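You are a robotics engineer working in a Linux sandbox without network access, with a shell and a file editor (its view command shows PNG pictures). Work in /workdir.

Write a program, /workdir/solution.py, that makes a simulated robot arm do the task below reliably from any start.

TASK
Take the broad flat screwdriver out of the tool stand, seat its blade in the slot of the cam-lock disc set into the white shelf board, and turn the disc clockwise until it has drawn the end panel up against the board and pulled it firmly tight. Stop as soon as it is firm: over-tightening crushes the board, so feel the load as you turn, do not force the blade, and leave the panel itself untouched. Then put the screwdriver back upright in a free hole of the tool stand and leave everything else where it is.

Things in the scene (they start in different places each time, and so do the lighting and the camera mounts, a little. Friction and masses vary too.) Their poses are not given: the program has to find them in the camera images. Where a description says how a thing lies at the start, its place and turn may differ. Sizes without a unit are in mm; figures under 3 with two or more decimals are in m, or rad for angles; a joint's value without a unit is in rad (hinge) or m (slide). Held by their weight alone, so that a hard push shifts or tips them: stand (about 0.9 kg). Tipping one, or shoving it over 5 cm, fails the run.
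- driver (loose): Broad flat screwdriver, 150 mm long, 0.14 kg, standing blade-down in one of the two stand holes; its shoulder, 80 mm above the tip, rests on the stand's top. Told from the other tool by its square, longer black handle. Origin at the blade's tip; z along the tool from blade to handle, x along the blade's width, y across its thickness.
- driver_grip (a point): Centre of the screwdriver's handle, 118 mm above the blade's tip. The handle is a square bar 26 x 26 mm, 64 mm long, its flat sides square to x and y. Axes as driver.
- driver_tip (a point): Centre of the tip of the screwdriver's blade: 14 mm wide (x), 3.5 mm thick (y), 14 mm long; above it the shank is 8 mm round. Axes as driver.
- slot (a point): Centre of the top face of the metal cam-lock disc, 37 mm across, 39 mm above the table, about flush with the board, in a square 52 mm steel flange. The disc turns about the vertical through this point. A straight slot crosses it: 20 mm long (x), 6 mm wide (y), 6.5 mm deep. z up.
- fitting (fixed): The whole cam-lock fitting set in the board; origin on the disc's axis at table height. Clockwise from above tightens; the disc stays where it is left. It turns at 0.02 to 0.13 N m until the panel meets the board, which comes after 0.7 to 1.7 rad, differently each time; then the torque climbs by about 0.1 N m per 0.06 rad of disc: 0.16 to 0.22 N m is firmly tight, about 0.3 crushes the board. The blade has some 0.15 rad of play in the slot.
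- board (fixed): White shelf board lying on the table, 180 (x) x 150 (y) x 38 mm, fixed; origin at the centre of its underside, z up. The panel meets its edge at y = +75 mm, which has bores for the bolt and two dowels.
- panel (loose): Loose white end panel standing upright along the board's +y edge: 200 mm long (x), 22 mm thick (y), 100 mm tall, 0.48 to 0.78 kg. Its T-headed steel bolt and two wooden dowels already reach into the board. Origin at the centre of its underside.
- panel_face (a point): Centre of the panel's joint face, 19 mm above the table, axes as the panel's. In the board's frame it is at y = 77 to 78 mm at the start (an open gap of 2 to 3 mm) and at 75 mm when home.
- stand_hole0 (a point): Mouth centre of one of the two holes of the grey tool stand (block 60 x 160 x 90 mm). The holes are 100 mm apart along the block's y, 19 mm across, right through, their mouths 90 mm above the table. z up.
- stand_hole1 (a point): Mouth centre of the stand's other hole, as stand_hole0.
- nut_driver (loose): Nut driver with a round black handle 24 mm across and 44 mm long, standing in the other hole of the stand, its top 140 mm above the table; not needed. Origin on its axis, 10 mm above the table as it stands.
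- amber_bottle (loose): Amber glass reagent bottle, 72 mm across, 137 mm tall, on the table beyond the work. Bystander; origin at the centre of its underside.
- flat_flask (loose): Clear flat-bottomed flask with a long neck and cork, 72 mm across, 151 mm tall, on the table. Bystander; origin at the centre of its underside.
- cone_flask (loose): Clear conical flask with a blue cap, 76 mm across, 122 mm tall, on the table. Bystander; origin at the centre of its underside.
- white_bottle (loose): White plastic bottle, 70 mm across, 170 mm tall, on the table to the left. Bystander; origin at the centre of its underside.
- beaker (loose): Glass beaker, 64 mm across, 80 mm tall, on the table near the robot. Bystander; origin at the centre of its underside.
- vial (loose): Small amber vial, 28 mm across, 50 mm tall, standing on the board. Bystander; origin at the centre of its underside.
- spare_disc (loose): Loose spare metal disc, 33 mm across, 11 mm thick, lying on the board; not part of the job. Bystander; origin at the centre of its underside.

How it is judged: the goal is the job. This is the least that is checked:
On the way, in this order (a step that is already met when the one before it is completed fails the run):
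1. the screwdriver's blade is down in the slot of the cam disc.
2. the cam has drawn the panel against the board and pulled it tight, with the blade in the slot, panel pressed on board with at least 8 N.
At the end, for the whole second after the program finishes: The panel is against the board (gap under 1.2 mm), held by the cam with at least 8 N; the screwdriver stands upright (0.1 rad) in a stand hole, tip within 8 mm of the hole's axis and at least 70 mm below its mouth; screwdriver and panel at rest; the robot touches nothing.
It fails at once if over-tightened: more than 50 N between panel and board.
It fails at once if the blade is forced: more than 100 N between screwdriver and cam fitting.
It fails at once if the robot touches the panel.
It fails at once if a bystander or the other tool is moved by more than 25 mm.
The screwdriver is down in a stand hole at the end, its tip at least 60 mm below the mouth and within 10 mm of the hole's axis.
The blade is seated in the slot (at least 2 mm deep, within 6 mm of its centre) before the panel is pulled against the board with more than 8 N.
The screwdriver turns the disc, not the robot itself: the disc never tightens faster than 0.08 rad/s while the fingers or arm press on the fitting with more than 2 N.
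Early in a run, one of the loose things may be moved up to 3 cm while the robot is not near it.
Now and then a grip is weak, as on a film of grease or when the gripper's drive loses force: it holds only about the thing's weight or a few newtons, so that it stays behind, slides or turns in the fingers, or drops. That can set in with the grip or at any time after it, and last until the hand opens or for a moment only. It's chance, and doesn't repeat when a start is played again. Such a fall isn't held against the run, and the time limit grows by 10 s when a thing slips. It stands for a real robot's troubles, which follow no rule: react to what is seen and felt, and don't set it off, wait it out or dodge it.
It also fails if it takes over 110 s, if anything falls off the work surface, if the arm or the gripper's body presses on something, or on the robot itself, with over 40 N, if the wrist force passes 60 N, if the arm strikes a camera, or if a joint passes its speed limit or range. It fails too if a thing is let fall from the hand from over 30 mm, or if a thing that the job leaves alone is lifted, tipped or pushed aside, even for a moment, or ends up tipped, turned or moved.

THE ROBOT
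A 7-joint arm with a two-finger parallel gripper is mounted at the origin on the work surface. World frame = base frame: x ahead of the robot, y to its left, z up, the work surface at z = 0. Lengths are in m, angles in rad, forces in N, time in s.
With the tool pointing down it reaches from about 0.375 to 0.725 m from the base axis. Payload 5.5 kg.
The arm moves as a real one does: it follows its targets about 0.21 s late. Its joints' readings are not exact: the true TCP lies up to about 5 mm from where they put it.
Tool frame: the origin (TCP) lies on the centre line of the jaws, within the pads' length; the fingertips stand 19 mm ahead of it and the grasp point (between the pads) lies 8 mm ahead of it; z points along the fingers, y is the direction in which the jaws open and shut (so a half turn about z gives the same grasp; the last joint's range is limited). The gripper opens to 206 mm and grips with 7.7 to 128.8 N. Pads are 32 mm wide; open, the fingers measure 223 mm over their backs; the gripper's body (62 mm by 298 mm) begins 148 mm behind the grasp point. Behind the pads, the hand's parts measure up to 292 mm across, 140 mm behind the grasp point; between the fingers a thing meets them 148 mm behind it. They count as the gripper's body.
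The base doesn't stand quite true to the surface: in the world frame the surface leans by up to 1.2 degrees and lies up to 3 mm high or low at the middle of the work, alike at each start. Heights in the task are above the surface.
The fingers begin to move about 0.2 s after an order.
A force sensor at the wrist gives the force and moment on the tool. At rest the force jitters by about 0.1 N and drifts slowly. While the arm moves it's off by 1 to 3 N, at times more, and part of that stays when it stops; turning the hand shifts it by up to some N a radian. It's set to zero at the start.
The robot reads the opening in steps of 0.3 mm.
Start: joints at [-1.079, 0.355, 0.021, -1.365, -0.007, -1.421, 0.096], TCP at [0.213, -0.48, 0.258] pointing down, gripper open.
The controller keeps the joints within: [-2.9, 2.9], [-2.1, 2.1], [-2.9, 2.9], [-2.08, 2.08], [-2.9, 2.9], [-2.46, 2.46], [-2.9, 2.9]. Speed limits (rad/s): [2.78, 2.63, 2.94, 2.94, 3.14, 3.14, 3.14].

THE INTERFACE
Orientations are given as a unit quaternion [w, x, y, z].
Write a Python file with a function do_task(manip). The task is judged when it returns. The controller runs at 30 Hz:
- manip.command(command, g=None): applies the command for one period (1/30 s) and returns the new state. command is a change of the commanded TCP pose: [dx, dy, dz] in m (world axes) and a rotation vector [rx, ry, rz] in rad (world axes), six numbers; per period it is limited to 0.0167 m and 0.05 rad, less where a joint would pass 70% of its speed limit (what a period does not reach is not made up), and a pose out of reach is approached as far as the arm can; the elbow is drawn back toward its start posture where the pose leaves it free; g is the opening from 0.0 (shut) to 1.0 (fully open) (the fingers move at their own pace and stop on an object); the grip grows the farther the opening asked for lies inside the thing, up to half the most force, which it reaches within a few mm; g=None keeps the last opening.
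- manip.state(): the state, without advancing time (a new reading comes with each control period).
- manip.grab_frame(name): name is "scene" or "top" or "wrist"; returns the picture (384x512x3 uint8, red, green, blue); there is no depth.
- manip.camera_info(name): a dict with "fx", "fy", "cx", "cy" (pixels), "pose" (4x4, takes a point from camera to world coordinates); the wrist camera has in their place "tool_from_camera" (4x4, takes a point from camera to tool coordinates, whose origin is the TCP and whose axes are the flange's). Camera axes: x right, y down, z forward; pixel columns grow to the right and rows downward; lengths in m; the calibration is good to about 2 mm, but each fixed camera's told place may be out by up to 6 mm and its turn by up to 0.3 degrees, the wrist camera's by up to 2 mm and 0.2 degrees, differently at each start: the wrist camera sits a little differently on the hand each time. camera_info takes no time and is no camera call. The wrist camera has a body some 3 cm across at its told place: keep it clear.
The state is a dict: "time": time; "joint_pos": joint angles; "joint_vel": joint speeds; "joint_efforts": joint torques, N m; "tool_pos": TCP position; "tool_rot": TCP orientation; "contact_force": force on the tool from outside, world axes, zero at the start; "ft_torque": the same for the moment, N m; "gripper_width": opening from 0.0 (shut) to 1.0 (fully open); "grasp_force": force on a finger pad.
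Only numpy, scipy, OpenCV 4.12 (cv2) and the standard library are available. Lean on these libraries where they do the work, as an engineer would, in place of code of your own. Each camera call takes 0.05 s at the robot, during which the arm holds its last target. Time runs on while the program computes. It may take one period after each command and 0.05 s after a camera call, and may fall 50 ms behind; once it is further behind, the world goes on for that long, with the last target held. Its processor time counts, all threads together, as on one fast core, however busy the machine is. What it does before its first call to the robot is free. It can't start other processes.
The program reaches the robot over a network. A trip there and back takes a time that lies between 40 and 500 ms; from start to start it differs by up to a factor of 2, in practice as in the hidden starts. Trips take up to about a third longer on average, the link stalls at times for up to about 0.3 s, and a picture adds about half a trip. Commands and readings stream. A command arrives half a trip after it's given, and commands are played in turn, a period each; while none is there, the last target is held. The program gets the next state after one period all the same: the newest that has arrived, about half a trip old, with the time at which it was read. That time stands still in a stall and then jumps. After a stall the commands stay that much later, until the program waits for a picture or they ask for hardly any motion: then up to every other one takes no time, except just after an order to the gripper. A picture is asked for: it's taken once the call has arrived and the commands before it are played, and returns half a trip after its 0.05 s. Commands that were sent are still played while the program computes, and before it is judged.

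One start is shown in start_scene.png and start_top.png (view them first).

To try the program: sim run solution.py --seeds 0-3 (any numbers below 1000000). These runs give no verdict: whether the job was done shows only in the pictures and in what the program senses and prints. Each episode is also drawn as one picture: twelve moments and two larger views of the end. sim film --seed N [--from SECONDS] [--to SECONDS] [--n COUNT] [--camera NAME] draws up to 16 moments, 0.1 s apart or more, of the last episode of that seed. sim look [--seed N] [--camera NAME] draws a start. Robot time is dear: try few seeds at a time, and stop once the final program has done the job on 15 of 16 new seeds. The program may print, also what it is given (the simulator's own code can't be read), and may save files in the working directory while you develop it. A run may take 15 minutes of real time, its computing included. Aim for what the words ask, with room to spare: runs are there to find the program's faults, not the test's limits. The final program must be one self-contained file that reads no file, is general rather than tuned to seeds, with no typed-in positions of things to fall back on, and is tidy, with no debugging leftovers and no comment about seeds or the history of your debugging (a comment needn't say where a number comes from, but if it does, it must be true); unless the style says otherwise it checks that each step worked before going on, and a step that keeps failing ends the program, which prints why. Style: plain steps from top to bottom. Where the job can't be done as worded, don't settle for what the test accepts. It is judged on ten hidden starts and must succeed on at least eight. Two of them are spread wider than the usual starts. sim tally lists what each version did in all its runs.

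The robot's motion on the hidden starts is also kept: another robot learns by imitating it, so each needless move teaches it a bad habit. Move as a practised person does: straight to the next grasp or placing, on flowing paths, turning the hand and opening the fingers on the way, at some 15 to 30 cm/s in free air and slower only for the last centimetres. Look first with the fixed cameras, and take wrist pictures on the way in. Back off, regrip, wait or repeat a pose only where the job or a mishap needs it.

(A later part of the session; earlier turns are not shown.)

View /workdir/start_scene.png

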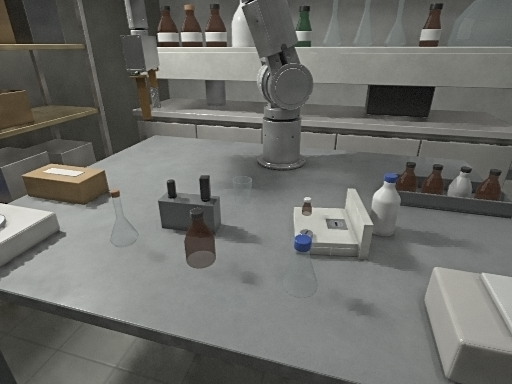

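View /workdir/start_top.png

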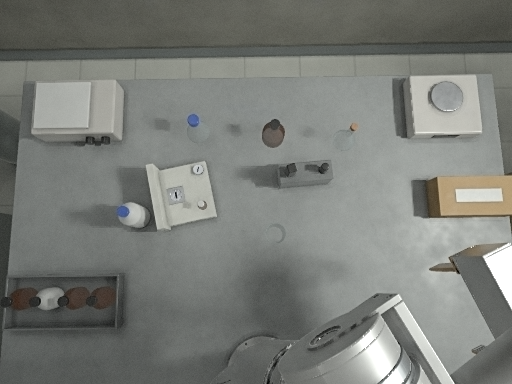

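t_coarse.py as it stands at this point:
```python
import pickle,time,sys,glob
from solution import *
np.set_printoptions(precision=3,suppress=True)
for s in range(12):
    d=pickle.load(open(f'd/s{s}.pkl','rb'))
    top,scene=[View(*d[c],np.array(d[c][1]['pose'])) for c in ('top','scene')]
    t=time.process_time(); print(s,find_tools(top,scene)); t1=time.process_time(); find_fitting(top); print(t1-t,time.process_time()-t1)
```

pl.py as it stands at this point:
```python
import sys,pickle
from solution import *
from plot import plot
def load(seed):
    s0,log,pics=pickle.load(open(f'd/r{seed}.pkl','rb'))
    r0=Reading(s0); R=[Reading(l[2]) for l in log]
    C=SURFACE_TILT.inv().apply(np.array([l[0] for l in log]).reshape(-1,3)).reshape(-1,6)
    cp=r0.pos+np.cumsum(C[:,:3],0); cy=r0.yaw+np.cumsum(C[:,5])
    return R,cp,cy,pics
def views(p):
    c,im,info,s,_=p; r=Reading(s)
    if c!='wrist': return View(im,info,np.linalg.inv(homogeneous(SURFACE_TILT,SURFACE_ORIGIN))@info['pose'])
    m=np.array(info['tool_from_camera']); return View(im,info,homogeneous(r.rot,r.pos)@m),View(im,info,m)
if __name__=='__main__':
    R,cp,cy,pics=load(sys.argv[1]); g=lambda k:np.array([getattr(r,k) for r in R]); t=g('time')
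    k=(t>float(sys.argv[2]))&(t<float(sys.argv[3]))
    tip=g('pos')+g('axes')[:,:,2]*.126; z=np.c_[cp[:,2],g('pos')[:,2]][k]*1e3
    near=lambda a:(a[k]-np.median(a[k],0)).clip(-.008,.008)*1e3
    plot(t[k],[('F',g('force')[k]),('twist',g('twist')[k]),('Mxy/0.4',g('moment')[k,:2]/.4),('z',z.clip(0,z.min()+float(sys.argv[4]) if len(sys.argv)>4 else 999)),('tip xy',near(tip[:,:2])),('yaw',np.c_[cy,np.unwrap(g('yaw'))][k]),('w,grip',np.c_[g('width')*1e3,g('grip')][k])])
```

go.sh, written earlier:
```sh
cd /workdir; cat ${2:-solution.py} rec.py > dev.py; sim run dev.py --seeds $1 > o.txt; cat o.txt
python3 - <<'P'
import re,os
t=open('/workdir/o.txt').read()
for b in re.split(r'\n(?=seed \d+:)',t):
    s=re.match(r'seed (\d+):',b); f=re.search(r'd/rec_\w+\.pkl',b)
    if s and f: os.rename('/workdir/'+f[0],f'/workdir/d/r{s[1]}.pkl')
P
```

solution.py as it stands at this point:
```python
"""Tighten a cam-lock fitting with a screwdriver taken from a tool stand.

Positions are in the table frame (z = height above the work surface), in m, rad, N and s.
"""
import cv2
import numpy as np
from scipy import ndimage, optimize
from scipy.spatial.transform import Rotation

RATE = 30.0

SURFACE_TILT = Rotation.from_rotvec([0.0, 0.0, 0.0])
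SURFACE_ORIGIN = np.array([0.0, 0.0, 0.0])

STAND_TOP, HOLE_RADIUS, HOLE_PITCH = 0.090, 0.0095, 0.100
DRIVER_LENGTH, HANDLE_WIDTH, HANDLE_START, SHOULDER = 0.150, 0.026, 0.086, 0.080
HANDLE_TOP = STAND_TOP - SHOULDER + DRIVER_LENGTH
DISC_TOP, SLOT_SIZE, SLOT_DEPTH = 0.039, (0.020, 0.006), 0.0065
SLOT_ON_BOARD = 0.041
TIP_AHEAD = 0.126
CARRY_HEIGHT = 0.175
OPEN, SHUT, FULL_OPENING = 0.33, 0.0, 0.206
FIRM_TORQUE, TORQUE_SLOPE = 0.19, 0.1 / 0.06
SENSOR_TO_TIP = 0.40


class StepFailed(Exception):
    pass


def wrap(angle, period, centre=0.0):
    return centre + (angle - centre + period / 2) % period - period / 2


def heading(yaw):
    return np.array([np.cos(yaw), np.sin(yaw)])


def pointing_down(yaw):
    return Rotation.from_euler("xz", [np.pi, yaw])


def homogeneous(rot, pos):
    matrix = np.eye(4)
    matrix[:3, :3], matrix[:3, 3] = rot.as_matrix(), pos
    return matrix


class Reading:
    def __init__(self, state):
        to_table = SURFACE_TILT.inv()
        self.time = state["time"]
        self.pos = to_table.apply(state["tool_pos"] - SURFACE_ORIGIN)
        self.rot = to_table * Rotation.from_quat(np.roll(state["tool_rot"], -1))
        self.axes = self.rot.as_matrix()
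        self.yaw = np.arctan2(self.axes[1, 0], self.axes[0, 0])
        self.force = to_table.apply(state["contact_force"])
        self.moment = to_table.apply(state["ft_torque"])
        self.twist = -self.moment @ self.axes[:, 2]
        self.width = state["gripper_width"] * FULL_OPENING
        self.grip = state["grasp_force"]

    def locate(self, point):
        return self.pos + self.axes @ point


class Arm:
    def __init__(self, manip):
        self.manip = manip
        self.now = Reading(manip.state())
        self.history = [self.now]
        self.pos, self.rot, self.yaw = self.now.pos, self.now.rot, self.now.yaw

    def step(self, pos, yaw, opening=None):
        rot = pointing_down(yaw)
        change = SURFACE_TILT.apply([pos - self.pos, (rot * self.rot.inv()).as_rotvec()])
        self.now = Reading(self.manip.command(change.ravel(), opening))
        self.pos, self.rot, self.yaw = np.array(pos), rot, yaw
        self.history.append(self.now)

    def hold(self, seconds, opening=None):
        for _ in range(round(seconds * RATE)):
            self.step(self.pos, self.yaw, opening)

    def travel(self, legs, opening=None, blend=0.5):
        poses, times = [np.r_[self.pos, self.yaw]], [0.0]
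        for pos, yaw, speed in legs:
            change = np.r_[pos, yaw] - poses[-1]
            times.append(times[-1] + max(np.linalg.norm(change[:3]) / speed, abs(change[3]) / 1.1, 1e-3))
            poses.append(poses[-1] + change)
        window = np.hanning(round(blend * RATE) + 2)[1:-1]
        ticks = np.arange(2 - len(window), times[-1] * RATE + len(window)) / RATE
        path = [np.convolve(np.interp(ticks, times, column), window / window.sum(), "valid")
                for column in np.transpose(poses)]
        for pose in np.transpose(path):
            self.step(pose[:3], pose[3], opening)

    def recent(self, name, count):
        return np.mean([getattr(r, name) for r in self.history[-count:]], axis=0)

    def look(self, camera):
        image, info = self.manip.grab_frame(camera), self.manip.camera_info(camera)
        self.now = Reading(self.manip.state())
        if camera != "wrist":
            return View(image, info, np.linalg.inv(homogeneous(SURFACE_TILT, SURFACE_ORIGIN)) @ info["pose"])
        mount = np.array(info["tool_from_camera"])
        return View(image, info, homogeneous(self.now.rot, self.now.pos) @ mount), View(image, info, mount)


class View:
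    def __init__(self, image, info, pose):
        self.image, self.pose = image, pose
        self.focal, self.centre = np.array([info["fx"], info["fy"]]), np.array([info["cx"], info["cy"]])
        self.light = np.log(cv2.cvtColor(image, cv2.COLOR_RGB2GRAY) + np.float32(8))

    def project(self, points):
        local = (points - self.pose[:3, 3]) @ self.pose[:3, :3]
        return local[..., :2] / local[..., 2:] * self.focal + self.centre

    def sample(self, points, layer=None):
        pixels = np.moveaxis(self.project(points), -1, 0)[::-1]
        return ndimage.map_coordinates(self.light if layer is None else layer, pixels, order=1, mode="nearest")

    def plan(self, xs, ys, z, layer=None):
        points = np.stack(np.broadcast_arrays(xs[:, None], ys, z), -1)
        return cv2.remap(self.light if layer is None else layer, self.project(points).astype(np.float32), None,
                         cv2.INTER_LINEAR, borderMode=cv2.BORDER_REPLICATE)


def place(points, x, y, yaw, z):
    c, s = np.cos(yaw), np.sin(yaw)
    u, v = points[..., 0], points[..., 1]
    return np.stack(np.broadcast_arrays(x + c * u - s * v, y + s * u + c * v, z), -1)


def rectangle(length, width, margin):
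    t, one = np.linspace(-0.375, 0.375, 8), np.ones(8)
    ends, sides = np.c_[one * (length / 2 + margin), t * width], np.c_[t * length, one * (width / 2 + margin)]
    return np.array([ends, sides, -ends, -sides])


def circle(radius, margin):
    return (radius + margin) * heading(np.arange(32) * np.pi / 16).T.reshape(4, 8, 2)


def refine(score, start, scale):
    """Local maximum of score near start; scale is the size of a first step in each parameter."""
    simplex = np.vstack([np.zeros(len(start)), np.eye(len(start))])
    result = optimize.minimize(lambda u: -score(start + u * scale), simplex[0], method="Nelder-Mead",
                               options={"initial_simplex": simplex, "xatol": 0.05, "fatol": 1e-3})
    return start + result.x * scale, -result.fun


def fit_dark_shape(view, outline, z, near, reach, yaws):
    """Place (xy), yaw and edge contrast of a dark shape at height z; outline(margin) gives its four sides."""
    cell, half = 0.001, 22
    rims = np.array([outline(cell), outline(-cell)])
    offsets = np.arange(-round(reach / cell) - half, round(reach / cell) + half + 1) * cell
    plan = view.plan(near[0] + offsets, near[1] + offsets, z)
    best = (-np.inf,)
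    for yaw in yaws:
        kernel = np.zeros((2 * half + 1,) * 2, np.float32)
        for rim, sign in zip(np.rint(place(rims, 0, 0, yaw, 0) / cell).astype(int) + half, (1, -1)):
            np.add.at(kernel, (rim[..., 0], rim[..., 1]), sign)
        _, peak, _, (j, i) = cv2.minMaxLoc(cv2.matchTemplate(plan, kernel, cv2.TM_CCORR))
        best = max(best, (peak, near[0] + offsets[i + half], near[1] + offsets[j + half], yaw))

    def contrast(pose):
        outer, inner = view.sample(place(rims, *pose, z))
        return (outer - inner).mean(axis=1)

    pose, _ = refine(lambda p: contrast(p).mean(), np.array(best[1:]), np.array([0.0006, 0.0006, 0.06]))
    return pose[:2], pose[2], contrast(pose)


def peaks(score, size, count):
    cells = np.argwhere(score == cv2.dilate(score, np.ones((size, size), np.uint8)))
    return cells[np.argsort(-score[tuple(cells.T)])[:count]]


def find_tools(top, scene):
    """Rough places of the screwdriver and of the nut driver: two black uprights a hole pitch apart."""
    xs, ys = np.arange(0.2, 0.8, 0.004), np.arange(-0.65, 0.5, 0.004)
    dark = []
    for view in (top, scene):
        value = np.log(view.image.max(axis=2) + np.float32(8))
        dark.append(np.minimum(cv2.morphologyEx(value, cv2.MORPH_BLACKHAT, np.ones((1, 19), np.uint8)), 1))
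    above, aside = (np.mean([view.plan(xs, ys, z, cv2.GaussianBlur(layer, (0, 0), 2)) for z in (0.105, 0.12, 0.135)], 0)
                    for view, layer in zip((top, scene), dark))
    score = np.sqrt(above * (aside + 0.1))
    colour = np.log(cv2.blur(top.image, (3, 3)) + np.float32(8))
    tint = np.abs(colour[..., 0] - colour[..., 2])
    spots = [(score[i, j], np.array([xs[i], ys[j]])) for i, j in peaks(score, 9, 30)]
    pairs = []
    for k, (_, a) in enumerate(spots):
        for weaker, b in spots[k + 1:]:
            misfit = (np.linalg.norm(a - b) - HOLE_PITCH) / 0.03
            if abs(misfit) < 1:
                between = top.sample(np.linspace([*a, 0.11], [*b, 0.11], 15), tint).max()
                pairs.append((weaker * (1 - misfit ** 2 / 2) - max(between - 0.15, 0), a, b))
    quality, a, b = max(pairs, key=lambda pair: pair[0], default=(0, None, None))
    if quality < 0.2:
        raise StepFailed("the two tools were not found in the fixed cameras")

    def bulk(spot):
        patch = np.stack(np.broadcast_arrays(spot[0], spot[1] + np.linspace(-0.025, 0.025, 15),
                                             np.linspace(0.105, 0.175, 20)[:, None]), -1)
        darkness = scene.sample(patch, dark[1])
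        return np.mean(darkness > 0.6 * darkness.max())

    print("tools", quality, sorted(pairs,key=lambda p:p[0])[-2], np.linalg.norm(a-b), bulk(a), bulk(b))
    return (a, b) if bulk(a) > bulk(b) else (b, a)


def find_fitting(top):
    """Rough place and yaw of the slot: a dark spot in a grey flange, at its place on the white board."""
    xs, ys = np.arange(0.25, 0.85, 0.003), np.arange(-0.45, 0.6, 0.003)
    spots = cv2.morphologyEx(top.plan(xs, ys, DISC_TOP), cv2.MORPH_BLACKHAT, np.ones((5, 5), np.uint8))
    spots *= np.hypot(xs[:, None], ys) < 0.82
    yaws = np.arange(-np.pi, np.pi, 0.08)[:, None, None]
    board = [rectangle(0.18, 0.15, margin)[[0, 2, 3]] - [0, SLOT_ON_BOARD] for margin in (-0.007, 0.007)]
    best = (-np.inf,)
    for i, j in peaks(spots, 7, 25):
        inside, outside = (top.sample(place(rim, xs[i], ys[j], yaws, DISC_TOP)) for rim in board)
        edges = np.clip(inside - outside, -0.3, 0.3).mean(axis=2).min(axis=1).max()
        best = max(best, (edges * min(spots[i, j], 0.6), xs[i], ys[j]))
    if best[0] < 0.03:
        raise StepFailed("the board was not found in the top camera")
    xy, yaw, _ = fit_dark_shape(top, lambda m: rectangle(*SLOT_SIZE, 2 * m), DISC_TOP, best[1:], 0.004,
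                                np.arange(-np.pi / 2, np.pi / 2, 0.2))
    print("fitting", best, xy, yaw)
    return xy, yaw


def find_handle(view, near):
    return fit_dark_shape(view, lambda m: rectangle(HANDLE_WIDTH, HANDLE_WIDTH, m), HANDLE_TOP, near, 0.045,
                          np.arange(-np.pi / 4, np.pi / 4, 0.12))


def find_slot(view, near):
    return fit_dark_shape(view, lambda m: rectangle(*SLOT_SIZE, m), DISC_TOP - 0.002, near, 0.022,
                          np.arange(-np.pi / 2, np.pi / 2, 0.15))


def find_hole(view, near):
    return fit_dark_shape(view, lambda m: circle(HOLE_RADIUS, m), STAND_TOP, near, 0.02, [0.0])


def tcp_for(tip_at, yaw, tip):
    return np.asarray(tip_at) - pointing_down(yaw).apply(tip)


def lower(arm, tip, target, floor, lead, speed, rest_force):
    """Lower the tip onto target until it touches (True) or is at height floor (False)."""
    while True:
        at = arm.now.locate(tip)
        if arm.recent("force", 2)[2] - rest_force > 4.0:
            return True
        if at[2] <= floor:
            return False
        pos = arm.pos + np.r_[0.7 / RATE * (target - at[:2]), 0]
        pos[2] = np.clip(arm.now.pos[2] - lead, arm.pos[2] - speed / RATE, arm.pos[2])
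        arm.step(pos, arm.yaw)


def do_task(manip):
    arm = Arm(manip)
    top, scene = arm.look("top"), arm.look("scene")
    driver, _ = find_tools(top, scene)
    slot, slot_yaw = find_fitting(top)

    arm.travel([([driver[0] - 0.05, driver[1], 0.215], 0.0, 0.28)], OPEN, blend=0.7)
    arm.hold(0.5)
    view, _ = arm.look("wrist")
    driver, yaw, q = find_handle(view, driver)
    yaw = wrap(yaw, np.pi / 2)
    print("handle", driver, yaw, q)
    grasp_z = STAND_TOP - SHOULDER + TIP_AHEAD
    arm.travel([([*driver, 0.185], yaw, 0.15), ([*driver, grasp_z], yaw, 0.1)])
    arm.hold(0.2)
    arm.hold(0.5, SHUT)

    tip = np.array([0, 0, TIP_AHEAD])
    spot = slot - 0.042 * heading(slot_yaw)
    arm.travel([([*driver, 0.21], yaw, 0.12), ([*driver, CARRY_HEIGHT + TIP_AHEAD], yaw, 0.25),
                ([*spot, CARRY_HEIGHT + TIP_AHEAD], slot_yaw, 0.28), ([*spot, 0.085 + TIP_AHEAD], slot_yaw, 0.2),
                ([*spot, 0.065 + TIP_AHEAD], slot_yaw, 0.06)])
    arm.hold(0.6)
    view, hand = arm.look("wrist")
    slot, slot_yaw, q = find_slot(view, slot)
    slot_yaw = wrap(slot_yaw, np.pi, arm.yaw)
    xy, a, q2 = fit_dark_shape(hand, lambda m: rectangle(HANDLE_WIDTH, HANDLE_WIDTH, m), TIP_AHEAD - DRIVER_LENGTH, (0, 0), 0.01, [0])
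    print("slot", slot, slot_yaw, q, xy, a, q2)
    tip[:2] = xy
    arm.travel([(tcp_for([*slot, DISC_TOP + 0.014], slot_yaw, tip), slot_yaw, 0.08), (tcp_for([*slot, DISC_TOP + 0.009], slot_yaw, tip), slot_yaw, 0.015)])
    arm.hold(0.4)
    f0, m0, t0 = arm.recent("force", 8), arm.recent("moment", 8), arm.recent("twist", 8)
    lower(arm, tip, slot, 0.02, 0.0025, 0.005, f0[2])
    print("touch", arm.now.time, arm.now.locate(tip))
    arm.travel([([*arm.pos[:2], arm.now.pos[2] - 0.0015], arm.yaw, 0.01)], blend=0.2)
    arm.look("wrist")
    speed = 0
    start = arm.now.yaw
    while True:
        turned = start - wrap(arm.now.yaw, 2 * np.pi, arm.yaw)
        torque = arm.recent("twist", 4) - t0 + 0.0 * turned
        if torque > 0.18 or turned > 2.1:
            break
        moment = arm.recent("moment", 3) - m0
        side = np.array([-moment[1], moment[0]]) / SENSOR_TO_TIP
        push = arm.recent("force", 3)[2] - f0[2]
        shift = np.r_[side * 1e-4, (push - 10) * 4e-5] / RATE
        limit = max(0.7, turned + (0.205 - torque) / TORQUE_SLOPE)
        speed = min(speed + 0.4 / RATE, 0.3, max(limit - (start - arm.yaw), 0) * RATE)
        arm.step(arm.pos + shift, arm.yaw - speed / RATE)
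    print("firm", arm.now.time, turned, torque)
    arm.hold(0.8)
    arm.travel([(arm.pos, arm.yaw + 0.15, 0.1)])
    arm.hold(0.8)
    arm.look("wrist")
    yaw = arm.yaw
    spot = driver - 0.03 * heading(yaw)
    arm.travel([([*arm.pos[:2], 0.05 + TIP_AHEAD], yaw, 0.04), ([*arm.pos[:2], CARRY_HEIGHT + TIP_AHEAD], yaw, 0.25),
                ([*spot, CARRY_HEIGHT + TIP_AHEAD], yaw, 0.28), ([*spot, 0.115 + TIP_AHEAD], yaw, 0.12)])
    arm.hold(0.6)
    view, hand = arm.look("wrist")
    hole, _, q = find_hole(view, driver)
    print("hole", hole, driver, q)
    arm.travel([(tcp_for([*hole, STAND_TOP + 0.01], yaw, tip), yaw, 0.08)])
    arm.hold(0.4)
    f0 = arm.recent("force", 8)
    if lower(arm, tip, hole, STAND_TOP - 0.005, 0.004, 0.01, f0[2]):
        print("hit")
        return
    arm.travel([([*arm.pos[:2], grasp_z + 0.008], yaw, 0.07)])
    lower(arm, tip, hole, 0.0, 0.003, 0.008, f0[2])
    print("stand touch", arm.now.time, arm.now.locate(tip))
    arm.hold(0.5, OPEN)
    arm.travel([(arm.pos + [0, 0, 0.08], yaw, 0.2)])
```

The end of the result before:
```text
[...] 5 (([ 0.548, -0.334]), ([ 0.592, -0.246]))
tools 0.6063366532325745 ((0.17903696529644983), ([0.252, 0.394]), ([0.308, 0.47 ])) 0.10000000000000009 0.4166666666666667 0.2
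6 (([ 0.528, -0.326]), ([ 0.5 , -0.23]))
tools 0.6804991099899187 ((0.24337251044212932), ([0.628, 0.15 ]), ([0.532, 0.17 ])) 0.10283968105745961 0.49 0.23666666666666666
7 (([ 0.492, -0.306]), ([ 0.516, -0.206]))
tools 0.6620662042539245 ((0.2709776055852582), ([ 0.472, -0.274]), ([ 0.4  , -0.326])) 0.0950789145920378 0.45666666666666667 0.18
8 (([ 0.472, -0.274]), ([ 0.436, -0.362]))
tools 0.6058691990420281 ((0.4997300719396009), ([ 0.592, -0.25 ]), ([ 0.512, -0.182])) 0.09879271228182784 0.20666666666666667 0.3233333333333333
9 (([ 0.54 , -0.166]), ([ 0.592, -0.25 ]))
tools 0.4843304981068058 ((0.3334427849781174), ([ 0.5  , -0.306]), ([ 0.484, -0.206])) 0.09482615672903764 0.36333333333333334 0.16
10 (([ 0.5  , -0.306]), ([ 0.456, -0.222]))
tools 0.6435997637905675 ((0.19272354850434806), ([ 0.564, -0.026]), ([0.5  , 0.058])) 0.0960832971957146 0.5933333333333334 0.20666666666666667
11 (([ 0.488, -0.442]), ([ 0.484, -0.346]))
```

```bash
cd /workdir; python3 - <<'E'
s=open('solution.py').read()
s=s.replace('''        dark.append(np.minimum(cv2.morphologyEx(value, cv2.MORPH_BLACKHAT, np.ones((1, 19), np.uint8)), 1))
''','''        narrow = cv2.morphologyEx(value, cv2.MORPH_BLACKHAT, np.ones((1, 19), np.uint8))
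        dark.append(np.minimum(narrow, np.median(view.plan(xs, ys, 0.0, value)) - value).clip(0, 0.8))
''')
s=s.replace("score = np.sqrt(above * (aside + 0.1))","score = np.sqrt(above) * (aside + 0.1)")
s=s.replace('''    for k, (_, a) in enumerate(spots):
        for weaker, b in spots[k + 1:]:''','''    for k, (score_a, a) in enumerate(spots):
        for score_b, b in spots[k + 1:]:''').replace("weaker * (1","np.sqrt(score_a * score_b) * (1").replace("quality < 0.2","quality < 0.1")
a=s.index("    print(\"touch\""); b=s.index("    spot = driver - 0.03")
s=s[:a]+'''    print("touch", arm.now.time, arm.now.locate(tip))
    floor = arm.now.pos[2]
    arm.travel([([*arm.pos[:2], floor + 0.0005], arm.yaw, 0.03)], blend=0.1)
    speed = 0
    start = arm.now.yaw
    while True:
        turned = start - wrap(arm.now.yaw, 2 * np.pi, arm.yaw)
        torque = arm.recent("twist", 4) - t0 + 0.0 * turned
        if torque > 0.175 or turned > 2.1:
            break
        moment = arm.recent("moment", 3) - m0
        side = np.array([-moment[1], moment[0]]) / SENSOR_TO_TIP
        push = arm.recent("force", 3)[2] - f0[2]
        pos = arm.pos + np.r_[side * 1e-4, (push - 6) * 8e-5] / RATE
        pos[2] = np.clip(pos[2], floor - 0.001, floor + 0.003)
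        sent = start - arm.yaw
        room = turned + (0.205 - torque) / TORQUE_SLOPE - sent
        wanted = max(room / 0.1, np.interp(sent, [0.3, 0.8, 0.81], [0.25, 0.11, 0.0]))
        speed = min(speed + (0.4 if sent < 0.3 else 0.1) / RATE, wanted, 0.25)
        arm.step(pos, arm.yaw - speed / RATE)
    print("firm", arm.now.time, turned, torque)
    arm.hold(0.5)
    arm.travel([(arm.pos, arm.yaw + 0.2, 0.1)], blend=0.7)
    arm.travel([([*arm.pos[:2], floor + 0.009], arm.yaw, 0.012)])
    yaw = arm.yaw
'''+s[b:]
s=s.replace("([*arm.pos[:2], 0.05 + TIP_AHEAD], yaw, 0.04), ","")
open('solution.py','w').write(s)
E
python3 t_coarse.py | grep -A1 tools | grep -v '^--' | sed 's/np.float64//g;s/array//g'; bash go.sh 0-2,5 | sed 's/np.float64//g;s/array//g'
```

```text
tools 0.36288427480623126 ((0.21614192327629783), ([ 0.436, -0.402]), ([ 0.512, -0.346])) 0.0873613186713663 0.25333333333333335 0.48
0 (([ 0.46 , -0.318]), ([ 0.436, -0.402]))
tools 0.5076000370362647 ((0.1981828019763196), ([ 0.476, -0.346]), ([ 0.584, -0.374])) 0.09616652224137053 0.47 0.37666666666666665
1 (([ 0.476, -0.346]), ([ 0.504, -0.438]))
tools 0.3944481769637292 ((0.2517608296022247), ([ 0.432, -0.37 ]), ([ 0.372, -0.306])) 0.0960832971957146 0.4066666666666667 0.17666666666666667
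2 (([ 0.428, -0.274]), ([ 0.432, -0.37 ]))
tools 0.5240696059970162 ((0.10332794411742663), ([0.712, 0.394]), ([0.7  , 0.498])) 0.09633275663033844 0.4633333333333333 0.17333333333333334
3 (([ 0.392, -0.33 ]), ([ 0.4  , -0.234]))
tools 0.5547967040049004 ((0.08807632246802552), ([0.42 , 0.414]), ([0.304, 0.43 ])) 0.1003194896318757 0.4266666666666667 0.26666666666666666
4 (([ 0.52 , -0.154]), ([ 0.528, -0.254]))
tools 0.5044475088246438 ((0.2768220296735814), ([ 0.544, -0.334]), ([ 0.624, -0.278])) 0.10023971268913343 0.5366666666666666 0.24
5 (([ 0.544, -0.334]), ([ 0.592, -0.246]))
tools 0.4954163462550707 ((0.14690866529941574), ([ 0.532, -0.326]), ([ 0.62 , -0.326])) 0.10119288512538822 0.43 0.20333333333333334
6 (([ 0.532, -0.326]), ([ 0.5 , -0.23]))
tools 0.6053431448132356 ((0.20647004643898217), ([ 0.492, -0.306]), ([ 0.412, -0.374])) 0.10283968105745961 0.5166666666666667 0.23666666666666666
7 (([ 0.492, -0.306]), ([ 0.516, -0.206]))
tools 0.4887050899882335 ((0.289874682870139), ([ 0.472, -0.274]), ([ 0.4  , -0.322])) 0.0950789145920378 0.39 0.17
8 (([ 0.472, -0.274]), ([ 0.436, -0.362]))
tools 0.5138535792903318 ((0.46293942102986785), ([ 0.592, -0.25 ]), ([ 0.512, -0.182])) 0.09879271228182784 0.3466666666666667 0.21666666666666667
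9 (([ 0.54 , -0.166]), ([ 0.592, -0.25 ]))
tools 0.4473102064571405 ((0.38183821651280414), ([ 0.5  , -0.306]), ([ 0.484, -0.206])) 0.09482615672903764 0.4033333333333333 0.17
10 (([ 0.5  , -0.306]), ([ 0.456, -0.222]))
tools 0.5074709753513311 ((0.24779460464330708), ([ 0.492, -0.446]), ([ 0.56, -0.39])) 0.1003194896318757 0.5933333333333334 0.19333333333333333
11 (([ 0.492, -0.446]), ([ 0.484, -0.346]))
seed 0: ran (55.84 s, 0.06 s of it while the program computed)
  peaks (forces smoothed over 0.04 s; joint_speed as a share of its limit): {'wrist_N': 39.63, 'joint_speed': 0.24}
  printed:
    tools 0.36288427480623126 ((0.21614192327629783), ([ 0.436, -0.402]), ([ 0.512, -0.346])) 0.0873613186713663 0.25333333333333335 0.48
    fitting (np.float32(0.11401609), (0.6040000000000003), (0.07200000000000045)) [0.5995 0.0739] -0.3325229001507609
    handle [ 0.4646 -0.3131] -0.053570670811620924 [0.6477 0.3546 0.5646 0.7427]
    slot [0.5947 0.0751] -0.3320114374465999 [1.5057 1.4924 1.722  1.5591] [ 0.0024 -0.0006] -0.0024796201327682917 [0.6289 0.9629 1.0242 0.6466]
    touch 17.4083 [0.5948 0.075  0.0349]
    firm 36.9417 1.7876712738090395 0.17558595167620727
    hole [ 0.4699 -0.3129] [ 0.4646 -0.3131] [0.4709 0.4188 1.1154 0.785 ]
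    stand touch 52.8 [ 0.4698 -0.3129  0.0095]
    d/rec_66b6dd.pkl
seed 1: ran (44.34 s, 0.07 s of it while the program computed)
  peaks (forces smoothed over 0.04 s; joint_speed as a share of its limit): {'wrist_N': 40.1, 'joint_speed': 0.21}
  printed:
    tools 0.5076000370362647 ((0.1981828019763196), ([ 0.476, -0.346]), ([ 0.584, -0.374])) 0.09616652224137053 0.47 0.37666666666666665
    fitting (np.float32(0.18), (0.5830000000000003), (0.30300000000000066)) [0.5865 0.3036] 0.2027493041534201
    handle [ 0.4748 -0.3412] 0.1597991261169407 [0.4713 0.2112 0.3009 0.4248]
    slot [0.5938 0.3006] 0.23680766155827193 [0.7608 0.7379 0.9081 0.7641] [ 0.0017 -0.0021] 0.017651565235324546 [0.4822 0.5681 0.8181 0.674 ]
    touch 16.575 [0.5937 0.3005 0.036 ]
    firm 25.9167 1.4963468414223104 0.17666827011471203
    hole [ 0.4794 -0.3404] [ 0.4748 -0.3412] [0.159  0.3531 0.422  0.4595]
    stand touch 41.3583 [ 0.4797 -0.3403  0.0094]
    d/rec_f0ef05.pkl
seed 2: ran (54.79 s, 0.05 s of it while the program computed)
  peaks (forces smoothed over 0.04 s; joint_speed as a share of its limit): {'wrist_N': 40.25, 'joint_speed': 0.41}
  printed:
    tools 0.3944481769637292 ((0.2517608296022247), ([ 0.432, -0.37 ]), ([ 0.372, -0.306])) 0.0960832971957146 0.4066666666666667 0.17666666666666667
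    fitting (np.float32(0.14390568), (0.4510000000000002), (0.009000000000000397)) [0.4472 0.0108] -0.4137860280714566
    handle [ 0.4191 -0.2764] 0.25267867917105624 [0.595  0.4624 0.7059 0.5565]
    slot [0.4458 0.0129] -0.4142275484595346 [1.9553 1.2864 1.7656 2.6087] [0.0003 0.    ] 0.0021631804592764418 [0.5293 0.4897 1.2385 0.6966]
    touch 18.125 [0.4458 0.0128 0.0329]
    firm 35.65 1.5464309555187778 0.1773185487124024
    hole [ 0.4229 -0.275 ] [ 0.4191 -0.2764] [0.428  0.5655 1.2255 0.8588]
    stand touch 51.6833 [ 0.423  -0.2748  0.0097]
    d/rec_282e78.pkl
seed 5: ran (43.58 s, 0.05 s of it while the program computed)
  peaks (forces smoothed over 0.04 s; joint_speed as a share of its limit): {'wrist_N': 40.64, 'joint_speed': 0.25}
  printed:
    tools 0.5044475088246438 ((0.2768220296735814), ([ 0.544, -0.334]), ([ 0.624, -0.278])) 0.10023971268913343 0.5366666666666666 0.24
    fitting (np.float32(0.18), (0.6130000000000003), (0.10500000000000048)) [0.618 0.102] -0.22959884600048958
    handle [ 0.5445 -0.3244] -0.3427505683753072 [0.5832 0.3698 0.4819 0.5555]
    slot [0.6217 0.1035] -0.2306516212539742 [1.8963 1.0994 1.9123 2.2797] [ 0.003  -0.0006] 0.0009124732924146611 [0.4539 0.7157 0.8196 0.3121]
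    touch 16.4 [0.6214 0.1034 0.0391]
    firm 26.0917 1.4983440184486256 0.17645435283396002
    hole [ 0.5459 -0.3256] [ 0.5445 -0.3244] [0.3668 0.5998 1.1652 1.044 ]
    stand touch 40.55 [ 0.546  -0.3254  0.0144]
    d/rec_4c61c6.pkl
seed 0 drawn, picture: /workdir/pics/film_23_0.png
seed 1 drawn, picture: /workdir/pics/film_23_1.png
seed 2 drawn, picture: /workdir/pics/film_23_2.png
seed 5 drawn, picture: /workdir/pics/film_23_5.png
4 run
```

```bash
cd /workdir; python3 pl.py 2 16 56 15; cp m.png m2.png; python3 pl.py 5 3 45 999; python3 - <<'E'
from pl import *
rows=[]
for s in range(6):
    R,cp,cy,pics=load(s); w=[p for p in pics if p[0]=='wrist']
    rows.append(np.vstack([cv2.resize(p[1][135:265,210:290],None,fx=3.4,fy=3.4,interpolation=cv2.INTER_CUBIC) for p in (w[0],w[1],w[-1])]))
cv2.imwrite('m3.png',np.hstack(rows)[...,::-1])
E
```

View /workdir/m2.png

View /workdir/m.png

View /workdir/m3.png

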